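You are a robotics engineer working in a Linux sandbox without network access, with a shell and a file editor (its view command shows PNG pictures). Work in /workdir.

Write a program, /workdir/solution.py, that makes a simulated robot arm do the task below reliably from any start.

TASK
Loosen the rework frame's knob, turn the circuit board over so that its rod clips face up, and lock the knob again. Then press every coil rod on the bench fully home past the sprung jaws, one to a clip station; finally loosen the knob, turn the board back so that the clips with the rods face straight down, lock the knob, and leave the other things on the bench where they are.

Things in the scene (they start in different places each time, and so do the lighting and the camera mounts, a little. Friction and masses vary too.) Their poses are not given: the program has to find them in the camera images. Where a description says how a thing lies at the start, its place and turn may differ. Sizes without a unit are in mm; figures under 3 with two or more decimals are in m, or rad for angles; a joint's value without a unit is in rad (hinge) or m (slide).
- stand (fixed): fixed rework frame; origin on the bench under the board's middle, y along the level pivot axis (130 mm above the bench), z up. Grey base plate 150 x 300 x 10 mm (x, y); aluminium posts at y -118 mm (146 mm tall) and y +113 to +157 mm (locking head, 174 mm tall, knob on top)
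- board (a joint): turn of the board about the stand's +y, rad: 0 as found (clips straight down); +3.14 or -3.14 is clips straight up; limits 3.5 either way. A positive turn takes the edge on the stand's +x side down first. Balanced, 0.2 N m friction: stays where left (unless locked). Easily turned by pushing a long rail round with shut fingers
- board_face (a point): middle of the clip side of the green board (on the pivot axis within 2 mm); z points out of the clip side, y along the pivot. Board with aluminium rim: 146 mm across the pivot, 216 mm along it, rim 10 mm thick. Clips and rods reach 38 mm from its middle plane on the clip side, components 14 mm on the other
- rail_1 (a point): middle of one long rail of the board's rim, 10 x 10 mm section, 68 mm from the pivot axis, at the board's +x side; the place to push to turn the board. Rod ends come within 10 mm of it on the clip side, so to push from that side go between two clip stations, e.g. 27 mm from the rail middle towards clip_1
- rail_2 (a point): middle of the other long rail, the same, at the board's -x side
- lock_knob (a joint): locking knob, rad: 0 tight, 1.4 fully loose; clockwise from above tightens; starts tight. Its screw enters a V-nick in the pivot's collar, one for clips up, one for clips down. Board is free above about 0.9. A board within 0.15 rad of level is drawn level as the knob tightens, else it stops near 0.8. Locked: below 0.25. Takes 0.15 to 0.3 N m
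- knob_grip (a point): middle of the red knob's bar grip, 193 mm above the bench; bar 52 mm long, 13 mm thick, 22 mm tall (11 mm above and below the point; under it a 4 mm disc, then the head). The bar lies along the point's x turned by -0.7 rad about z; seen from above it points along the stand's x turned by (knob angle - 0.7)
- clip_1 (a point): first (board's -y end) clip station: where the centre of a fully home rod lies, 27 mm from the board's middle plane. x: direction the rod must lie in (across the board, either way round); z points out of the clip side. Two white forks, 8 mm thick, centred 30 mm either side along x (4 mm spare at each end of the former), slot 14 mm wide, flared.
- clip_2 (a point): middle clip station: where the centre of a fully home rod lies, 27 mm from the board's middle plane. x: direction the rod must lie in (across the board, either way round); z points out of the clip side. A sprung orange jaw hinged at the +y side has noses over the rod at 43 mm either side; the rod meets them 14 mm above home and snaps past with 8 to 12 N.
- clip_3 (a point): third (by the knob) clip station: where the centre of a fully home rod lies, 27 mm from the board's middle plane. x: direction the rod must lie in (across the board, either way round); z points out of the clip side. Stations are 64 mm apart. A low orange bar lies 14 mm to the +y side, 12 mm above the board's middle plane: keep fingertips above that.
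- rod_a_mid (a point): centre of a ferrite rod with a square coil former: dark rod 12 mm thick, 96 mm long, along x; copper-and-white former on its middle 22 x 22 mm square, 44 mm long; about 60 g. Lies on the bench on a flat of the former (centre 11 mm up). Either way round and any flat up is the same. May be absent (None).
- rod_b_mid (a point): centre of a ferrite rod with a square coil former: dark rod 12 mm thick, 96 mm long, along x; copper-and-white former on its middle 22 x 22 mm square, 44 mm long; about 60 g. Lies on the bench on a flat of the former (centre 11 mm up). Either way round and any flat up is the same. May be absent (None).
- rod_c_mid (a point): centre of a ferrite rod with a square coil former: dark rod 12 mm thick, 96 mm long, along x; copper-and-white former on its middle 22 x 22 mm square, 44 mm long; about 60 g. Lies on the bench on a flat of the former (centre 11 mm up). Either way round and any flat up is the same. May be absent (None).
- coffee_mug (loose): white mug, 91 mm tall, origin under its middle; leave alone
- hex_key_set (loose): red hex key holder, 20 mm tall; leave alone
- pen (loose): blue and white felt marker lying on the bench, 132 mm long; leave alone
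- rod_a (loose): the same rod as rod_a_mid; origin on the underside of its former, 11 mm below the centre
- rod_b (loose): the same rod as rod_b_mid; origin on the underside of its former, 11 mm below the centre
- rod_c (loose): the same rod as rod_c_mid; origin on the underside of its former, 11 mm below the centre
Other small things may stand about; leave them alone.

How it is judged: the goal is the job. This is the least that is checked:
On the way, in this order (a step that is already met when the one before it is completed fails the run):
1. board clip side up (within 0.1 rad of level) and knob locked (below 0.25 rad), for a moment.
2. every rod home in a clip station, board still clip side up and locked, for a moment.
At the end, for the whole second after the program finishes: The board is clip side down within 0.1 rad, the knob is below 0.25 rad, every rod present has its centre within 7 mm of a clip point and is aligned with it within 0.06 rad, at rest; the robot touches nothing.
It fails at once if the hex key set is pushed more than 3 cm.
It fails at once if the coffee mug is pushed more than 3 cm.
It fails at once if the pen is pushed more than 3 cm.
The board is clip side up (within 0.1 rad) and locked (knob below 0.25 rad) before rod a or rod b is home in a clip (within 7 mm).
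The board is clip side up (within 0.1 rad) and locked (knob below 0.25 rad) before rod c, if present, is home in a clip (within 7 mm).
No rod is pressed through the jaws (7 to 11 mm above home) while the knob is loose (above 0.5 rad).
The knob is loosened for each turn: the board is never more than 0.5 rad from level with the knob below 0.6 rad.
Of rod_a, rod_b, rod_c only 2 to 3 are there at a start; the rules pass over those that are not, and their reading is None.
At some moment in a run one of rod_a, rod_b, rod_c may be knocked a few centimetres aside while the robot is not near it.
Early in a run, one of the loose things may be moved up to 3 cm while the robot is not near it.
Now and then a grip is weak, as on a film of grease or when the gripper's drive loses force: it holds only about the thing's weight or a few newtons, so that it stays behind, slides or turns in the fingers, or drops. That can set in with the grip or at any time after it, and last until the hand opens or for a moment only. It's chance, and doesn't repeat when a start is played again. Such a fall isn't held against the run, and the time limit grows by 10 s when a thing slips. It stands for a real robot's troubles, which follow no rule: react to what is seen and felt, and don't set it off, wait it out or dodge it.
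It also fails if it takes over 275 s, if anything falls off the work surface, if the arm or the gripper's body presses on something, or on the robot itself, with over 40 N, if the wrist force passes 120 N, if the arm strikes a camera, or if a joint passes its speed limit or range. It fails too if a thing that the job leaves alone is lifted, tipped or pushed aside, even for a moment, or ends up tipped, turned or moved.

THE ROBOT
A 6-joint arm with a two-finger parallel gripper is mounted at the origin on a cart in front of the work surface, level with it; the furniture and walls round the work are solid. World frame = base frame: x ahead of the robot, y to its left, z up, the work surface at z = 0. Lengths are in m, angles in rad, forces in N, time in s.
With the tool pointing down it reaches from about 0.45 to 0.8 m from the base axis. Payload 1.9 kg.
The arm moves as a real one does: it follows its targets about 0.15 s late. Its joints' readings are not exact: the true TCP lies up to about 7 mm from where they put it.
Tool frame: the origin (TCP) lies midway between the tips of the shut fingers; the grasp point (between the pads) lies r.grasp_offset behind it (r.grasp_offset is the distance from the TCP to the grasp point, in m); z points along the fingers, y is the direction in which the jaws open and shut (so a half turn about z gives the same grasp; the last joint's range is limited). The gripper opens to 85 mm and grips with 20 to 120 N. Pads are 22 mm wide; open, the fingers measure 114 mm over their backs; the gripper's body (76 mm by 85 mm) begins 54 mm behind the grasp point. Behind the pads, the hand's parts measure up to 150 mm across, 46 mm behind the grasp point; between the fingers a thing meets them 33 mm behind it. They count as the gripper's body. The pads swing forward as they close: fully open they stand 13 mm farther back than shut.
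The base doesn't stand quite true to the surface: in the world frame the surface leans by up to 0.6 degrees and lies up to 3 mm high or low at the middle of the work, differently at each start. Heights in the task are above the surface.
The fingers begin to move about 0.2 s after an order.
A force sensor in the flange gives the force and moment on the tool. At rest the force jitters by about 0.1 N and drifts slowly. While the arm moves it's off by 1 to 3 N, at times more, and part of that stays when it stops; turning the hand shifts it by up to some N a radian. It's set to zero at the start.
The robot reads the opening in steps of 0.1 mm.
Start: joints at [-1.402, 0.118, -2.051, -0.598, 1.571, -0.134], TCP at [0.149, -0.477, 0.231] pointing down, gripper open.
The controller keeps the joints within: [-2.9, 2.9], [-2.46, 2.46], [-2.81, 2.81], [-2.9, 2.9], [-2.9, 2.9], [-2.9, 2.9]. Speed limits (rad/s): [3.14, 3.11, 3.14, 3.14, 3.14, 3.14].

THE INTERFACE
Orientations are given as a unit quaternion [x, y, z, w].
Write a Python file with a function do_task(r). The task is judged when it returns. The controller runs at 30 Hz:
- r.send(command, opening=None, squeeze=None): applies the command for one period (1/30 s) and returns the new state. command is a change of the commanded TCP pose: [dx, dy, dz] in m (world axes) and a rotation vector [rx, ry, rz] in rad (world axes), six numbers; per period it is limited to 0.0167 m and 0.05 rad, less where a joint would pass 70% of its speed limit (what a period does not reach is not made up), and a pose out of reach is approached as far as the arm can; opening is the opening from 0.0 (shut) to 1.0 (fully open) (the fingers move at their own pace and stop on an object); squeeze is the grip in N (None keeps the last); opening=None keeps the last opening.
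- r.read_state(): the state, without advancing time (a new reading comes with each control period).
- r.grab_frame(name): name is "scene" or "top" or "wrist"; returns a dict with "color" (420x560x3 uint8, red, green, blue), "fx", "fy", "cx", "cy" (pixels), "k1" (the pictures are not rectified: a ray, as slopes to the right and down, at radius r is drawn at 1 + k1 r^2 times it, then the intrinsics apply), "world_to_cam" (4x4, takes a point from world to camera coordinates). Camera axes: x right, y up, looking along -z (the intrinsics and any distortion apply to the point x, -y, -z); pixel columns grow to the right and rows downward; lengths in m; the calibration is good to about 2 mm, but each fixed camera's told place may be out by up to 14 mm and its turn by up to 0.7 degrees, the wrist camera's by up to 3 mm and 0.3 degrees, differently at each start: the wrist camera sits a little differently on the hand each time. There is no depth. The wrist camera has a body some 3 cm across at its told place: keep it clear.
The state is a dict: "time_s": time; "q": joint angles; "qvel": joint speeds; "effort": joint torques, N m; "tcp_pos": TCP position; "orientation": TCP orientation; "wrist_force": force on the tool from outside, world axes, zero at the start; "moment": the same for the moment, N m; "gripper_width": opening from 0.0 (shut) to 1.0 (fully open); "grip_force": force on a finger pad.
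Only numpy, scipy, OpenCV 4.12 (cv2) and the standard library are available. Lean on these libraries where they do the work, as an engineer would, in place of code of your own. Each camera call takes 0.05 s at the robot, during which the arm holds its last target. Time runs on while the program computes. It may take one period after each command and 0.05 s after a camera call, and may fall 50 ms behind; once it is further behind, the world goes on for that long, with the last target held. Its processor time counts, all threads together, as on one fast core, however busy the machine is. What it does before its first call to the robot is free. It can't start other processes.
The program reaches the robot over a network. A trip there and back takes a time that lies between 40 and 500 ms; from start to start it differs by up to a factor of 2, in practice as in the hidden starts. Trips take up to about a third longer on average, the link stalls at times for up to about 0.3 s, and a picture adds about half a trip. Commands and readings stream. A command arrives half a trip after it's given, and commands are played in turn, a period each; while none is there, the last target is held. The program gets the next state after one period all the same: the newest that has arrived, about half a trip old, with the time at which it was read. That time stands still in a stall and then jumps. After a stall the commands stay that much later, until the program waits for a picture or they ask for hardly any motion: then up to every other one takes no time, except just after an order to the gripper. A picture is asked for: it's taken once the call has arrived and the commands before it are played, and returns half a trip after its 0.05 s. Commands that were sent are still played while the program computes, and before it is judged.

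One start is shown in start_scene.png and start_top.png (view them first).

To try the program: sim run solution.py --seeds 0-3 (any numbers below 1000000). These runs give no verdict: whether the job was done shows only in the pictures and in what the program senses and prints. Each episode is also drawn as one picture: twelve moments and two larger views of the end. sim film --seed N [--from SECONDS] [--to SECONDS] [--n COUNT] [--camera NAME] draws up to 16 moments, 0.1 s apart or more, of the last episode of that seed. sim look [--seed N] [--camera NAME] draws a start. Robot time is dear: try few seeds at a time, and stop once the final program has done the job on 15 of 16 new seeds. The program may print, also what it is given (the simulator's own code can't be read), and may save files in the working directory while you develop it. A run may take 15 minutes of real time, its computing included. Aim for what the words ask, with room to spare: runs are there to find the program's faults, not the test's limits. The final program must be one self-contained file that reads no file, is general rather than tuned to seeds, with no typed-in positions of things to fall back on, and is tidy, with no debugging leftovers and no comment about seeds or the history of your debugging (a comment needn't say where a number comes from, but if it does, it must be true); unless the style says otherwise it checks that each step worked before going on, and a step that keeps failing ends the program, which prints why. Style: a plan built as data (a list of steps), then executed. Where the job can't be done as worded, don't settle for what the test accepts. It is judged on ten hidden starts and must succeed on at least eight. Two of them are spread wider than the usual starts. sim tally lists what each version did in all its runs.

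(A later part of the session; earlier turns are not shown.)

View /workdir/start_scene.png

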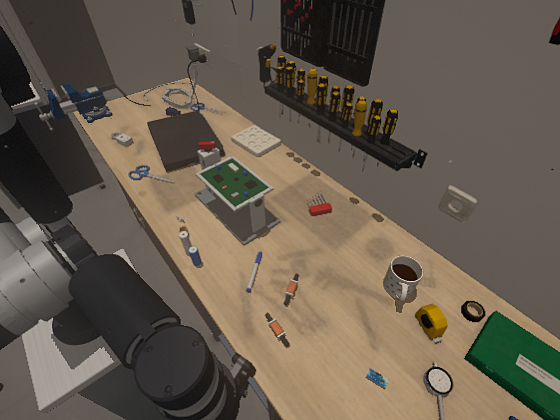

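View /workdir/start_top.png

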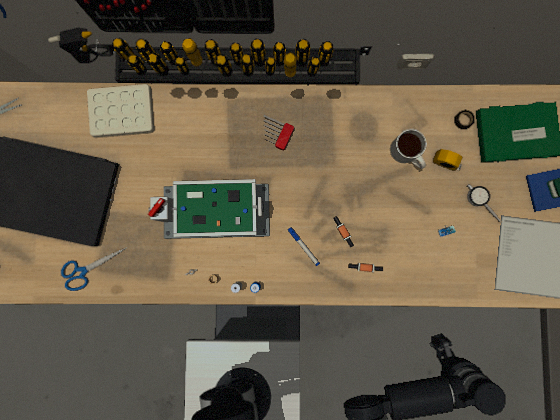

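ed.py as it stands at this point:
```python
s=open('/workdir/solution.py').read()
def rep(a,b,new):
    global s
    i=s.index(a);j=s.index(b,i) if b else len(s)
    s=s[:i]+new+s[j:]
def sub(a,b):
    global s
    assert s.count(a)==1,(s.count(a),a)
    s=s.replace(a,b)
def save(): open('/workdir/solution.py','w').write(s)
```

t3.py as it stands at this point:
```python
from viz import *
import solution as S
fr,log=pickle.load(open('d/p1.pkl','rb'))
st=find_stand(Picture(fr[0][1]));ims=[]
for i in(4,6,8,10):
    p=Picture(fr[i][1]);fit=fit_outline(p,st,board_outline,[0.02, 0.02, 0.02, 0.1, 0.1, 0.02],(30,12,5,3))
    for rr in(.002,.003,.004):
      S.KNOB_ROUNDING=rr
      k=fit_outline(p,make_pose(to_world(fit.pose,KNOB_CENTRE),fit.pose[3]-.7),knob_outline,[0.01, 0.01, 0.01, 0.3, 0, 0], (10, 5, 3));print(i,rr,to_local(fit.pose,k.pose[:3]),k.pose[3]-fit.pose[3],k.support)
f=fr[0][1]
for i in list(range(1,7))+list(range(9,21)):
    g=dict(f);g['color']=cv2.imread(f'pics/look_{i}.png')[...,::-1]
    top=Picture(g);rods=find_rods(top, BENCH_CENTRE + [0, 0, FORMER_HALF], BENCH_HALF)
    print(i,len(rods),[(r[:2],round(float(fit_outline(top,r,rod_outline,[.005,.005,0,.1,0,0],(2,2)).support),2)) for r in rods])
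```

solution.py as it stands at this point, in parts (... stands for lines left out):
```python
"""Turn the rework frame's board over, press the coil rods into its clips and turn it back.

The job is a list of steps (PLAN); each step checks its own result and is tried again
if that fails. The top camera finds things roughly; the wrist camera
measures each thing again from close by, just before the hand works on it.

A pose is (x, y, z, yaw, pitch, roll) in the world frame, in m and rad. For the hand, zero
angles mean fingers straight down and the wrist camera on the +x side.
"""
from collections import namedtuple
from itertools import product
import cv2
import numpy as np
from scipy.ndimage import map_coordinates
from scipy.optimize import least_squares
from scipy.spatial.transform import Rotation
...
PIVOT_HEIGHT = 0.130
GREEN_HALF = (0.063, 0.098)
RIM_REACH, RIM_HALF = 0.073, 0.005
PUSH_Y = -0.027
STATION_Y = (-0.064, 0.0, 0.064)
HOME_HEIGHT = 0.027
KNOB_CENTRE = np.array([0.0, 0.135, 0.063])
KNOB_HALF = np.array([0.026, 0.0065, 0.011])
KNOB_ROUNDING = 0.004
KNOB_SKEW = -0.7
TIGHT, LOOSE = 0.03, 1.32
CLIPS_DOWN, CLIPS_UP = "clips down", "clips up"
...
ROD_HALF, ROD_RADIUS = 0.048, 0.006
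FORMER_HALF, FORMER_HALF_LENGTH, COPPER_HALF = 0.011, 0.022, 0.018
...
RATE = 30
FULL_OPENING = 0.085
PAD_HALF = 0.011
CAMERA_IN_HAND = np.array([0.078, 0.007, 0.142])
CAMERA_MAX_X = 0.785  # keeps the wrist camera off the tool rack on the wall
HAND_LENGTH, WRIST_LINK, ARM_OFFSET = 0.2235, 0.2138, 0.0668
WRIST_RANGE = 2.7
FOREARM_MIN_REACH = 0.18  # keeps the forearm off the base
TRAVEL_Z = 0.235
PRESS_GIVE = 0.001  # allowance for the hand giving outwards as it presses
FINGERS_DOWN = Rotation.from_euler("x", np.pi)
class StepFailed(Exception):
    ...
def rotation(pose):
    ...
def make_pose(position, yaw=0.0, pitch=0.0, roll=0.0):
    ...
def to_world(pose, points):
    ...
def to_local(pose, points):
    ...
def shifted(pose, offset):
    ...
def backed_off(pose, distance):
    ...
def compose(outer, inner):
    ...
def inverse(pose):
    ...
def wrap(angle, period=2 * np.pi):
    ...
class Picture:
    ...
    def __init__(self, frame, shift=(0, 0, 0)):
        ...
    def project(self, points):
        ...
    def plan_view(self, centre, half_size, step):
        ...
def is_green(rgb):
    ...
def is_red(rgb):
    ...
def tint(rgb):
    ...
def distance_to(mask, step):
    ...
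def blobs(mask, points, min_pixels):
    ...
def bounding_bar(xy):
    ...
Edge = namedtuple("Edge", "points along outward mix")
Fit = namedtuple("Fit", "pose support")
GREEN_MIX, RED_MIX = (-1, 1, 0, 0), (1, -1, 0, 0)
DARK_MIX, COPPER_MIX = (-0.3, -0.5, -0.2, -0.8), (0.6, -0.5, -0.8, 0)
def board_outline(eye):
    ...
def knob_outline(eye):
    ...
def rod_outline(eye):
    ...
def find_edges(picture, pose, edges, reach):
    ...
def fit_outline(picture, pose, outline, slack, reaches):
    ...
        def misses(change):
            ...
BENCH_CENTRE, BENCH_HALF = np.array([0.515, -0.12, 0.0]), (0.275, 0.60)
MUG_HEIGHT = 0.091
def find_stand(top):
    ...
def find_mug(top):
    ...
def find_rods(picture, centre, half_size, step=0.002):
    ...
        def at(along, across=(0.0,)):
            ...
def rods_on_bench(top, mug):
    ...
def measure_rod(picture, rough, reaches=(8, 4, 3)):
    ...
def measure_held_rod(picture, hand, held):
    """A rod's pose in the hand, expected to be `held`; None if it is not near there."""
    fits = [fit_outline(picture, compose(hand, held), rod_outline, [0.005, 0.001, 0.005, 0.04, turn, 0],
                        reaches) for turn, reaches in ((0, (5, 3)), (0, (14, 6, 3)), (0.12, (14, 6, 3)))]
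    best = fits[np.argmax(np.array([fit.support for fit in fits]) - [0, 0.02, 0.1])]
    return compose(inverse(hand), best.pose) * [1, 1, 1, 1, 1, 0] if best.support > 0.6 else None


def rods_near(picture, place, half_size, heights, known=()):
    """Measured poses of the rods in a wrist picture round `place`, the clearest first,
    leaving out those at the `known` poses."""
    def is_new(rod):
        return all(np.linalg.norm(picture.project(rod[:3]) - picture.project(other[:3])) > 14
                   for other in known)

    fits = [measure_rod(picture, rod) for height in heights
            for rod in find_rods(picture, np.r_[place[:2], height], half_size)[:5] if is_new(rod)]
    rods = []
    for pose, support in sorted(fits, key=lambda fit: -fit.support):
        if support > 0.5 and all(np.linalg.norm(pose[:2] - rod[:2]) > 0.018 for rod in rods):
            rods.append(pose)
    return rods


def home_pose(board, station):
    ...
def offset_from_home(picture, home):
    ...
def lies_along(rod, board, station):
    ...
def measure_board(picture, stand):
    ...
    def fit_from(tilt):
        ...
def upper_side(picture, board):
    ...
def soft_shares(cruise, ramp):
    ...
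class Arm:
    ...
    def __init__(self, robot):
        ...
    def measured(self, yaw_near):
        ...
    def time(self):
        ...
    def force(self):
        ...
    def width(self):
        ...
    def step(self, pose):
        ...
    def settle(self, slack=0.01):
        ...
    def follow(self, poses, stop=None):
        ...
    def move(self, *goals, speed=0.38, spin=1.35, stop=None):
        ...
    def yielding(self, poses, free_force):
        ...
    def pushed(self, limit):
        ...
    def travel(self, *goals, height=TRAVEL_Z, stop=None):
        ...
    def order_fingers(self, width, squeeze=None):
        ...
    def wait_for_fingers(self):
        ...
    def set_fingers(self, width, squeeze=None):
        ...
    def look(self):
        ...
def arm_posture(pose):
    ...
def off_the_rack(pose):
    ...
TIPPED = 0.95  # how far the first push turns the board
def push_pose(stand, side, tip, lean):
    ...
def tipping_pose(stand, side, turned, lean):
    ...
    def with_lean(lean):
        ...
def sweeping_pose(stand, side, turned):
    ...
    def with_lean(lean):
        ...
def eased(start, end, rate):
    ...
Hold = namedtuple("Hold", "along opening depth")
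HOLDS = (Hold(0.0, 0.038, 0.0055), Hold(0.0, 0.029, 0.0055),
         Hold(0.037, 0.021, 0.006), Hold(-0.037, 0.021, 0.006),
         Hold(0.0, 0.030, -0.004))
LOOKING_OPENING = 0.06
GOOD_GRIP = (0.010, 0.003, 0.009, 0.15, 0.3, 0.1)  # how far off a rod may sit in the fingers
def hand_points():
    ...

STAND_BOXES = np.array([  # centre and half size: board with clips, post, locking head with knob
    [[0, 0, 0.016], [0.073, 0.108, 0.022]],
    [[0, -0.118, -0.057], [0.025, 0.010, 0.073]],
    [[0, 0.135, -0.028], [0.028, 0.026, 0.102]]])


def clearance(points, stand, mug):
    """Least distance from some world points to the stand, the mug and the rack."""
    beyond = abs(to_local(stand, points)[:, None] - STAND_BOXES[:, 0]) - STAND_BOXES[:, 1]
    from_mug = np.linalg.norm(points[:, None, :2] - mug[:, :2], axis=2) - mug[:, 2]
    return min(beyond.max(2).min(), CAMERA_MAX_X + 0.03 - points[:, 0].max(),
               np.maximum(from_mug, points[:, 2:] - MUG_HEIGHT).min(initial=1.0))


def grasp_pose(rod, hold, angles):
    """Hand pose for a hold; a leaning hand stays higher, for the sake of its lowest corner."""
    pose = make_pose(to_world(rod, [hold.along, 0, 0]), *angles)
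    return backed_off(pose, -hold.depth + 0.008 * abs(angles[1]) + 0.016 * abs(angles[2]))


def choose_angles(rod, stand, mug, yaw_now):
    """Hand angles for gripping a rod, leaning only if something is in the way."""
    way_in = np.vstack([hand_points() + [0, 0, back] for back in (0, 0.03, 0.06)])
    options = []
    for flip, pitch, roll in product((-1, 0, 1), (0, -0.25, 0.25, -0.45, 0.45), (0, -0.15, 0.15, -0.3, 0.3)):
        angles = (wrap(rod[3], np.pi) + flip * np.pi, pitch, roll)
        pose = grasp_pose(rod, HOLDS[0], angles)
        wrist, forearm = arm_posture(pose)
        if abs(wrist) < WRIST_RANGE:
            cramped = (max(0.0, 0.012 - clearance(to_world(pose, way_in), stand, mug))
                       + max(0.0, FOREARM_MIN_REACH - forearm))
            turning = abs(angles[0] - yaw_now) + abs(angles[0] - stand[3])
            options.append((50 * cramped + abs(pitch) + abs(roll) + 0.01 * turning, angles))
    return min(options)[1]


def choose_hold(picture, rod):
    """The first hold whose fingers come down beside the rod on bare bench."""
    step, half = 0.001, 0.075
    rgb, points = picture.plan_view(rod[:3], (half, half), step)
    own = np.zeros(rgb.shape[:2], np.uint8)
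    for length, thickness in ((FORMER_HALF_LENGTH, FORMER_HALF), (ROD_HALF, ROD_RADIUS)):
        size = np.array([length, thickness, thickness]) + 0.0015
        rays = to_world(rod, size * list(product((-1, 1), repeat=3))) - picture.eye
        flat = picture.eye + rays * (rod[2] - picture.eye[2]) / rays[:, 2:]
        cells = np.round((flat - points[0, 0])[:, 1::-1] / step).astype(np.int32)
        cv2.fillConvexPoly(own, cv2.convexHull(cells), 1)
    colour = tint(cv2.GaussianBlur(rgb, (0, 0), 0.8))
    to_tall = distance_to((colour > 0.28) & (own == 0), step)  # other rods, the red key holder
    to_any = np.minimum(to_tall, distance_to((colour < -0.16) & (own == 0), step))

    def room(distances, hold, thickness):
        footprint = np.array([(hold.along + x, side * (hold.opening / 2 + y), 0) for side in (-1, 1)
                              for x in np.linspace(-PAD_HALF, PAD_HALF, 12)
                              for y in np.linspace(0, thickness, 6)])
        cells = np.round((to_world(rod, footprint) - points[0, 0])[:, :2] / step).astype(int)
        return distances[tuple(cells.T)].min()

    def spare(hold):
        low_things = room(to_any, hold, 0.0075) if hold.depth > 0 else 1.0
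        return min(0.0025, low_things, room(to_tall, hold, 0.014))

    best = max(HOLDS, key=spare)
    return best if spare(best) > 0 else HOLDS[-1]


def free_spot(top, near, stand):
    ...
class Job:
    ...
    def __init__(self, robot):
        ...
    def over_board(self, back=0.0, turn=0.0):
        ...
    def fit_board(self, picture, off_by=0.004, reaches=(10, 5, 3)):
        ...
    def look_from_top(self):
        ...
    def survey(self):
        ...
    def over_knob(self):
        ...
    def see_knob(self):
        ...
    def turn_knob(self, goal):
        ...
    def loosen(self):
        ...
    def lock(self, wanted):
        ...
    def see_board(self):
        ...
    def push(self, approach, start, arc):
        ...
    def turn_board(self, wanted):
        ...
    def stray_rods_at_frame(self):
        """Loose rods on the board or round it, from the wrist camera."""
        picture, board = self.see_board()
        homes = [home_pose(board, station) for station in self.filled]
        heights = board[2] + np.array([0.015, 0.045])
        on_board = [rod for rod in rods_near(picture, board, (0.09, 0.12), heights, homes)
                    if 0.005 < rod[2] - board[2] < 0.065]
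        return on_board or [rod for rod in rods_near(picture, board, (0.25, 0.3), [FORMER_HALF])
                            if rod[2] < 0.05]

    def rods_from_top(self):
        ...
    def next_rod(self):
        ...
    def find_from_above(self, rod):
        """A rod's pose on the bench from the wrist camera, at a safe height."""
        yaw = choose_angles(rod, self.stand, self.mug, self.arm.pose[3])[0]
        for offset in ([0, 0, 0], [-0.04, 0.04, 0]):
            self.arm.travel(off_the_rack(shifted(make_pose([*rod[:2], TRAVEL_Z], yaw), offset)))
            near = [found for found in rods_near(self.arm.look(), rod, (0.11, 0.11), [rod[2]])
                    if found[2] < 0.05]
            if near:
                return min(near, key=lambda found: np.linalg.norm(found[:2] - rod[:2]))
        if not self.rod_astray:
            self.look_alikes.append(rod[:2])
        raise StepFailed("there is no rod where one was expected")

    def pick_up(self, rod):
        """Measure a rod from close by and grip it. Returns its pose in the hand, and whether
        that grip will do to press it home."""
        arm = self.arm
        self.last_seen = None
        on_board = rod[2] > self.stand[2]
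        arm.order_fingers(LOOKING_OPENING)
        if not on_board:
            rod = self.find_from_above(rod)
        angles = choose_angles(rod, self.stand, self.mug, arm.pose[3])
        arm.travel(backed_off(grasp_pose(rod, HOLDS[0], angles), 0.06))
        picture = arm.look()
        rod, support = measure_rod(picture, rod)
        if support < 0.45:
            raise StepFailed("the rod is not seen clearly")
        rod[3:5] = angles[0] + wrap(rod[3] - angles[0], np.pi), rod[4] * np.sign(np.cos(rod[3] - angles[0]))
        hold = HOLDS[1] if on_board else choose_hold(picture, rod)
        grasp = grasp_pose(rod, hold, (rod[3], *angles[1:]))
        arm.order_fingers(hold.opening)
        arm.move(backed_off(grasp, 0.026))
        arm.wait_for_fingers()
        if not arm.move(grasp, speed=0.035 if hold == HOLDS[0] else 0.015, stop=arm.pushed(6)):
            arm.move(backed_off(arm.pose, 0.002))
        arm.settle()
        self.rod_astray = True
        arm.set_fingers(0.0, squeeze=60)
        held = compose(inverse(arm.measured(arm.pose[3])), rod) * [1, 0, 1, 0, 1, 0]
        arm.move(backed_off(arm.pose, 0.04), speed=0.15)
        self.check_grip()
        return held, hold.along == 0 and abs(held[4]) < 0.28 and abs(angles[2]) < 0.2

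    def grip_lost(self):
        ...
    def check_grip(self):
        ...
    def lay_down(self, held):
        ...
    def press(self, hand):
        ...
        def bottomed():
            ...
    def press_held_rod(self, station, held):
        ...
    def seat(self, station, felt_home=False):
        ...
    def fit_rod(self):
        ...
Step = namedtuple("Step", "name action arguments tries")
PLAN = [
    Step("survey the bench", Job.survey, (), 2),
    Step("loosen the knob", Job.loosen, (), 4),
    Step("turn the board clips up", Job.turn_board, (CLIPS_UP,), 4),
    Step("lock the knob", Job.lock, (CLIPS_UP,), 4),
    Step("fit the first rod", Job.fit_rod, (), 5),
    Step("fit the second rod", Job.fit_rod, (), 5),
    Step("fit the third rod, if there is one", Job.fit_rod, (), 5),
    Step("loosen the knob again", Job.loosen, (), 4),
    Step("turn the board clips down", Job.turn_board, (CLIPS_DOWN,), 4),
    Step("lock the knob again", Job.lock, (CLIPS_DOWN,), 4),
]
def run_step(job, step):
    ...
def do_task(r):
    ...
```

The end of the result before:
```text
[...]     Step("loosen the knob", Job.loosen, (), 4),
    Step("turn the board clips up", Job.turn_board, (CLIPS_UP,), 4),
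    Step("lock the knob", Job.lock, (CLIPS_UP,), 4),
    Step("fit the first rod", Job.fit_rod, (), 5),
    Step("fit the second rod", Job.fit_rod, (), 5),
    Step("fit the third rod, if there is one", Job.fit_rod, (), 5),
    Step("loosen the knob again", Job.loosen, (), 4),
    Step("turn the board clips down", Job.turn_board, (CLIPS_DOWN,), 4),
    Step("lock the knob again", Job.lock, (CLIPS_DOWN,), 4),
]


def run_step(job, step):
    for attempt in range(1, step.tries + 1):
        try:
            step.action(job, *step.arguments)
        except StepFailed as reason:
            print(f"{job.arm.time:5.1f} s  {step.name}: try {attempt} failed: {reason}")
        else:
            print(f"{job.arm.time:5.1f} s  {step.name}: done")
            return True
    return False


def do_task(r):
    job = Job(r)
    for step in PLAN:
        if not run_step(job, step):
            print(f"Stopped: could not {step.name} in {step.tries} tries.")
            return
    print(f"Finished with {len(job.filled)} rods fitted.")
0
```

```bash
cd /workdir; python3 - <<'E'
from ed import *
sub('''if that fails. The top camera finds things roughly; the wrist camera
measures each thing again from close by, just before the hand works on it.''','''if that fails. The top camera finds things roughly; the wrist camera measures each thing
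again from close by, just before the hand works on it.''')
sub('''def clearance(points, stand, mug):
    """Least distance from some world points to the stand, the mug and the rack."""
    beyond = abs(to_local(stand, points)[:, None] - STAND_BOXES[:, 0]) - STAND_BOXES[:, 1]''','''def clearance(points, stand, boxes, mug):
    """Least distance from some world points to parts of the stand, the mug and the rack."""
    beyond = abs(to_local(stand, points)[:, None] - boxes[:, 0]) - boxes[:, 1]''')
rep("    options = []\n    for flip","def choose_hold",'''    boxes = STAND_BOXES[1:] if rod[2] > stand[2] else STAND_BOXES
    options = []
    for flip, pitch, roll in product((-1, 0, 1), (0, -0.25, 0.25, -0.45, 0.45), (0, -0.15, 0.15, -0.3, 0.3)):
        angles = (wrap(rod[3], np.pi) + flip * np.pi, pitch, roll)
        pose = grasp_pose(rod, HOLDS[0], angles)
        wrist, forearm = arm_posture(pose)
        room = clearance(to_world(pose, way_in), stand, boxes, mug)
        if abs(wrist) < WRIST_RANGE and room > -0.012:
            cramped = max(0.0, 0.012 - room) + max(0.0, FOREARM_MIN_REACH - forearm)
            turning = abs(angles[0] - yaw_now) + abs(angles[0] - stand[3])
            options.append((50 * cramped + abs(pitch) + abs(roll) + 0.01 * turning, angles))
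    if not options:
        raise StepFailed("there is no room for the hand at the rod")
    return min(options)[1]


''')
sub("        yaw = choose_angles(rod, self.stand, self.mug, self.arm.pose[3])[0]\n","        yaw = choose_angles(rod, self.stand, self.mug, self.arm.pose[3])[0]\n")
sub("        if support > 0.5 and all(","        if support > least_support and all(")
sub("def rods_near(picture, place, half_size, heights, known=()):","def rods_near(picture, place, half_size, heights, known=(), least_support=0.62):")
sub("(0.09, 0.12), heights, homes)","(0.09, 0.12), heights, homes, 0.5)")
sub('''        rod[3:5] = angles[0] + wrap(rod[3] - angles[0], np.pi), rod[4] * np.sign(np.cos(rod[3] - angles[0]))
''','''        rod = facing_along(rod, angles[0])
''')
sub('''def grasp_pose''','''def facing_along(rod, yaw):
    """The same rod, described from the end that brings its direction nearest to `yaw`."""
    return make_pose(rod[:3], yaw + wrap(rod[3] - yaw, np.pi), rod[4] * np.sign(np.cos(rod[3] - yaw)))


def grasp_pose''')
save()
E
python3 -c "import solution"; cp solution.py v1.py; time sim run solution.py --seeds 100-103
```

```text
seed 100: ran (85.53 s, 0.23 s of it while the program computed)
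  peaks (forces smoothed over 0.04 s; joint_speed as a share of its limit): {'wrist_N': 38.01, 'joint_speed': 0.61}
  printed:
      5.2 s  survey the bench: done
     12.0 s  loosen the knob: done
     22.8 s  turn the board clips up: done
     29.6 s  lock the knob: done
     44.0 s  fit the first rod: done
     58.9 s  fit the second rod: done
     58.9 s  fit the third rod, if there is one: done
     66.2 s  loosen the knob again: done
     77.4 s  turn the board clips down: done
     84.2 s  lock the knob again: done
    Finished with 2 rods fitted.
seed 101: ran (86.24 s, 0.33 s of it while the program computed)
  peaks (forces smoothed over 0.04 s; joint_speed as a share of its limit): {'wrist_N': 28.39, 'joint_speed': 0.69}
  printed:
      5.3 s  survey the bench: done
     12.2 s  loosen the knob: done
     23.1 s  turn the board clips up: done
     30.0 s  lock the knob: done
     44.4 s  fit the first rod: done
     59.9 s  fit the second rod: done
     59.9 s  fit the third rod, if there is one: done
     67.2 s  loosen the knob again: done
     78.1 s  turn the board clips down: done
     84.9 s  lock the knob again: done
    Finished with 2 rods fitted.
seed 102: ran (99.17 s, 0.6 s of it while the program computed)
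  peaks (forces smoothed over 0.04 s; joint_speed as a share of its limit): {'wrist_N': 40.32, 'joint_speed': 0.65}
  printed:
      5.3 s  survey the bench: done
     12.2 s  loosen the knob: done
     22.9 s  turn the board clips up: done
     29.6 s  lock the knob: done
     44.0 s  fit the first rod: done
     58.6 s  fit the second rod: done
     73.0 s  fit the third rod, if there is one: done
     80.1 s  loosen the knob again: done
     91.2 s  turn the board clips down: done
     97.8 s  lock the knob again: done
    Finished with 3 rods fitted.
seed 103: ran (86.71 s, 0.33 s of it while the program computed)
  peaks (forces smoothed over 0.04 s; joint_speed as a share of its limit): {'wrist_N': 29.92, 'joint_speed': 0.67}
  printed:
      5.5 s  survey the bench: done
     12.4 s  loosen the knob: done
     23.5 s  turn the board clips up: done
     30.1 s  lock the knob: done
     44.3 s  fit the first rod: done
     58.8 s  fit the second rod: done
     58.8 s  fit the third rod, if there is one: done
     66.1 s  loosen the knob again: done
     78.6 s  turn the board clips down: done
     85.4 s  lock the knob again: done
    Finished with 2 rods fitted.
seed 100 drawn, picture: /workdir/pics/film_18_100.png
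seed 101 drawn, picture: /workdir/pics/film_18_101.png
seed 102 drawn, picture: /workdir/pics/film_18_102.png
seed 103 drawn, picture: /workdir/pics/film_18_103.png
4 run

real	11m5.549s
user	0m0.175s
sys	0m0.053s
```

View /workdir/pics/film_18_102.png

```bash
cd /workdir; time sim run solution.py --seeds 104-115 | grep -v ": done"
```

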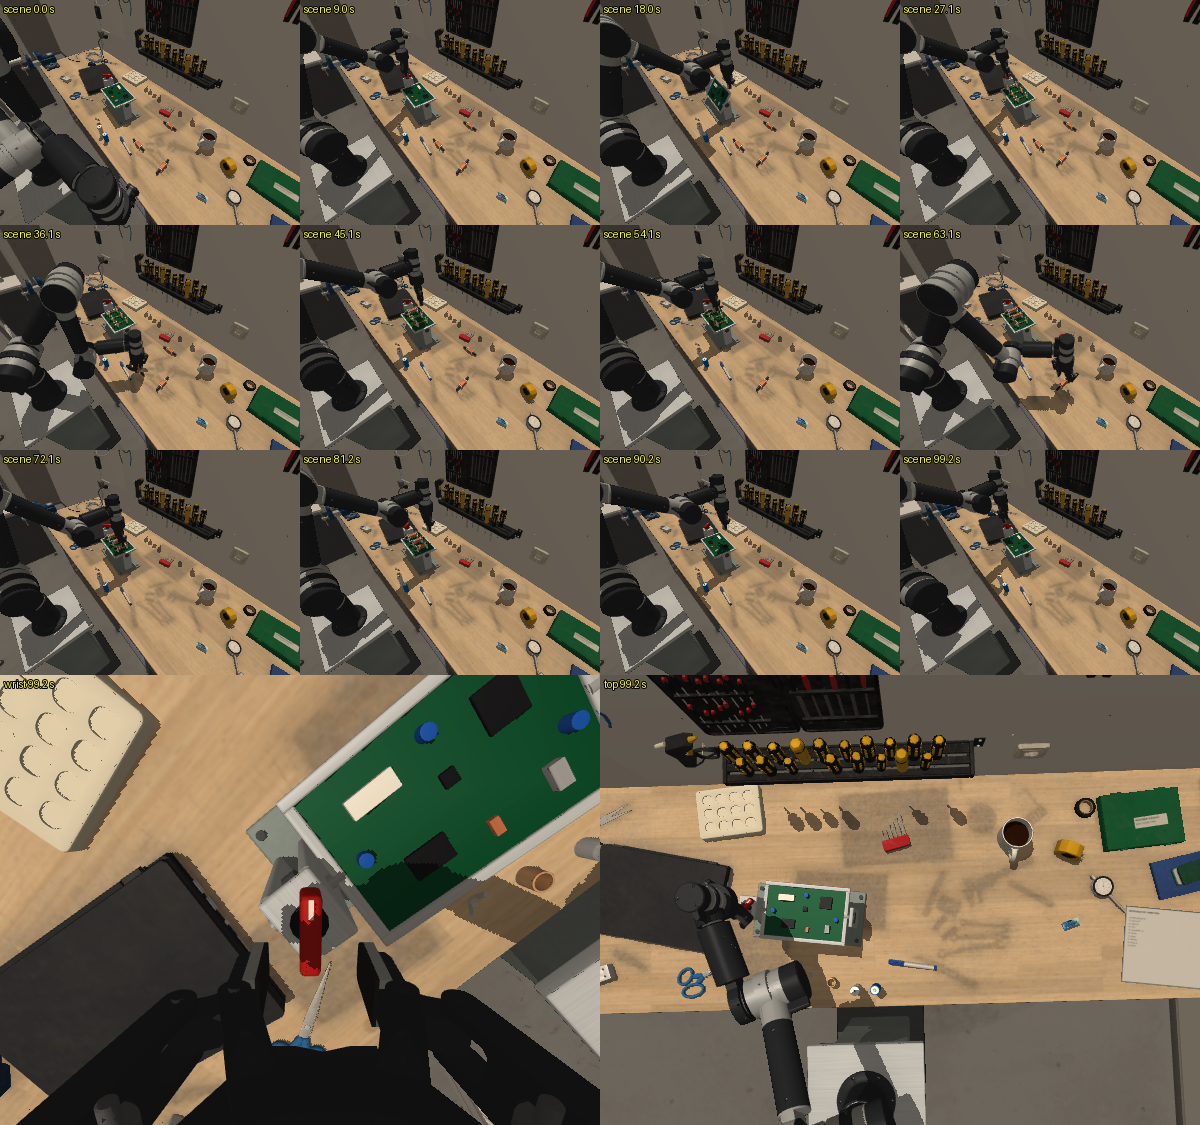

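```text
seed 104: ran (101.86 s, 0.13 s of it while the program computed)
  peaks (forces smoothed over 0.04 s; joint_speed as a share of its limit): {'wrist_N': 33.31, 'joint_speed': 0.67}
  printed:
    Finished with 3 rods fitted.
seed 105: ran (102.17 s, 0.07 s of it while the program computed)
  peaks (forces smoothed over 0.04 s; joint_speed as a share of its limit): {'wrist_N': 32.95, 'joint_speed': 0.66}
  printed:
    Finished with 3 rods fitted.
seed 106: ran (115.46 s, 0.25 s of it while the program computed)
  peaks (forces smoothed over 0.04 s; joint_speed as a share of its limit): {'wrist_N': 63.25, 'joint_speed': 0.69}
  printed:
     60.6 s  fit the second rod: try 1 failed: the rod shifted in the fingers or would not go in, and was laid down
    Finished with 3 rods fitted.
seed 107: ran (84.63 s)
  peaks (forces smoothed over 0.04 s; joint_speed as a share of its limit): {'wrist_N': 23.69, 'joint_speed': 0.67}
  printed:
    Finished with 2 rods fitted.
seed 108: ran (107.17 s, 0.32 s of it while the program computed)
  peaks (forces smoothed over 0.04 s; joint_speed as a share of its limit): {'wrist_N': 32.73, 'joint_speed': 0.67}
  printed:
    Finished with 3 rods fitted.
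seed 109: ran (86.27 s, 0.19 s of it while the program computed)
  peaks (forces smoothed over 0.04 s; joint_speed as a share of its limit): {'wrist_N': 36.31, 'joint_speed': 0.7}
  printed:
    Finished with 2 rods fitted.
seed 110: ran (105.36 s, 0.3 s of it while the program computed)
  peaks (forces smoothed over 0.04 s; joint_speed as a share of its limit): {'wrist_N': 25.26, 'joint_speed': 0.67}
  printed:
    Finished with 3 rods fitted.
seed 111: ran (90.33 s, 0.22 s of it while the program computed)
  peaks (forces smoothed over 0.04 s; joint_speed as a share of its limit): {'wrist_N': 22.2, 'joint_speed': 0.67}
  printed:
    Finished with 2 rods fitted.
seed 112: ran (104.44 s, 0.45 s of it while the program computed)
  peaks (forces smoothed over 0.04 s; joint_speed as a share of its limit): {'wrist_N': 27.36, 'joint_speed': 0.63}
  printed:
    Finished with 3 rods fitted.
seed 113: ran (104.89 s, 0.23 s of it while the program computed)
  peaks (forces smoothed over 0.04 s; joint_speed as a share of its limit): {'wrist_N': 30.47, 'joint_speed': 0.66}
  printed:
    Finished with 3 rods fitted.
seed 114: ran (88.76 s, 0.36 s of it while the program computed)
  peaks (forces smoothed over 0.04 s; joint_speed as a share of its limit): {'wrist_N': 23.89, 'joint_speed': 0.68}
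  printed:
    Finished with 2 rods fitted.
seed 115: ran (85.31 s, 0.16 s of it while the program computed)
  peaks (forces smoothed over 0.04 s; joint_speed as a share of its limit): {'wrist_N': 31.12, 'joint_speed': 0.68}
  printed:
    Finished with 2 rods fitted.
seed 104 drawn, picture: /workdir/pics/film_30_104.png
seed 105 drawn, picture: /workdir/pics/film_30_105.png
seed 106 drawn, picture: /workdir/pics/film_30_106.png
seed 107 drawn, picture: /workdir/pics/film_30_107.png
seed 108 drawn, picture: /workdir/pics/film_30_108.png
seed 109 drawn, picture: /workdir/pics/film_30_109.png
seed 110 drawn, picture: /workdir/pics/film_30_110.png
seed 111 drawn, picture: /workdir/pics/film_30_111.png
seed 112 drawn, picture: /workdir/pics/film_30_112.png
seed 113 drawn, picture: /workdir/pics/film_30_113.png
seed 114 drawn, picture: /workdir/pics/film_30_114.png
seed 115 drawn, picture: /workdir/pics/film_30_115.png
12 run

real	22m22.278s
user	0m0.137s
sys	0m0.035s
```

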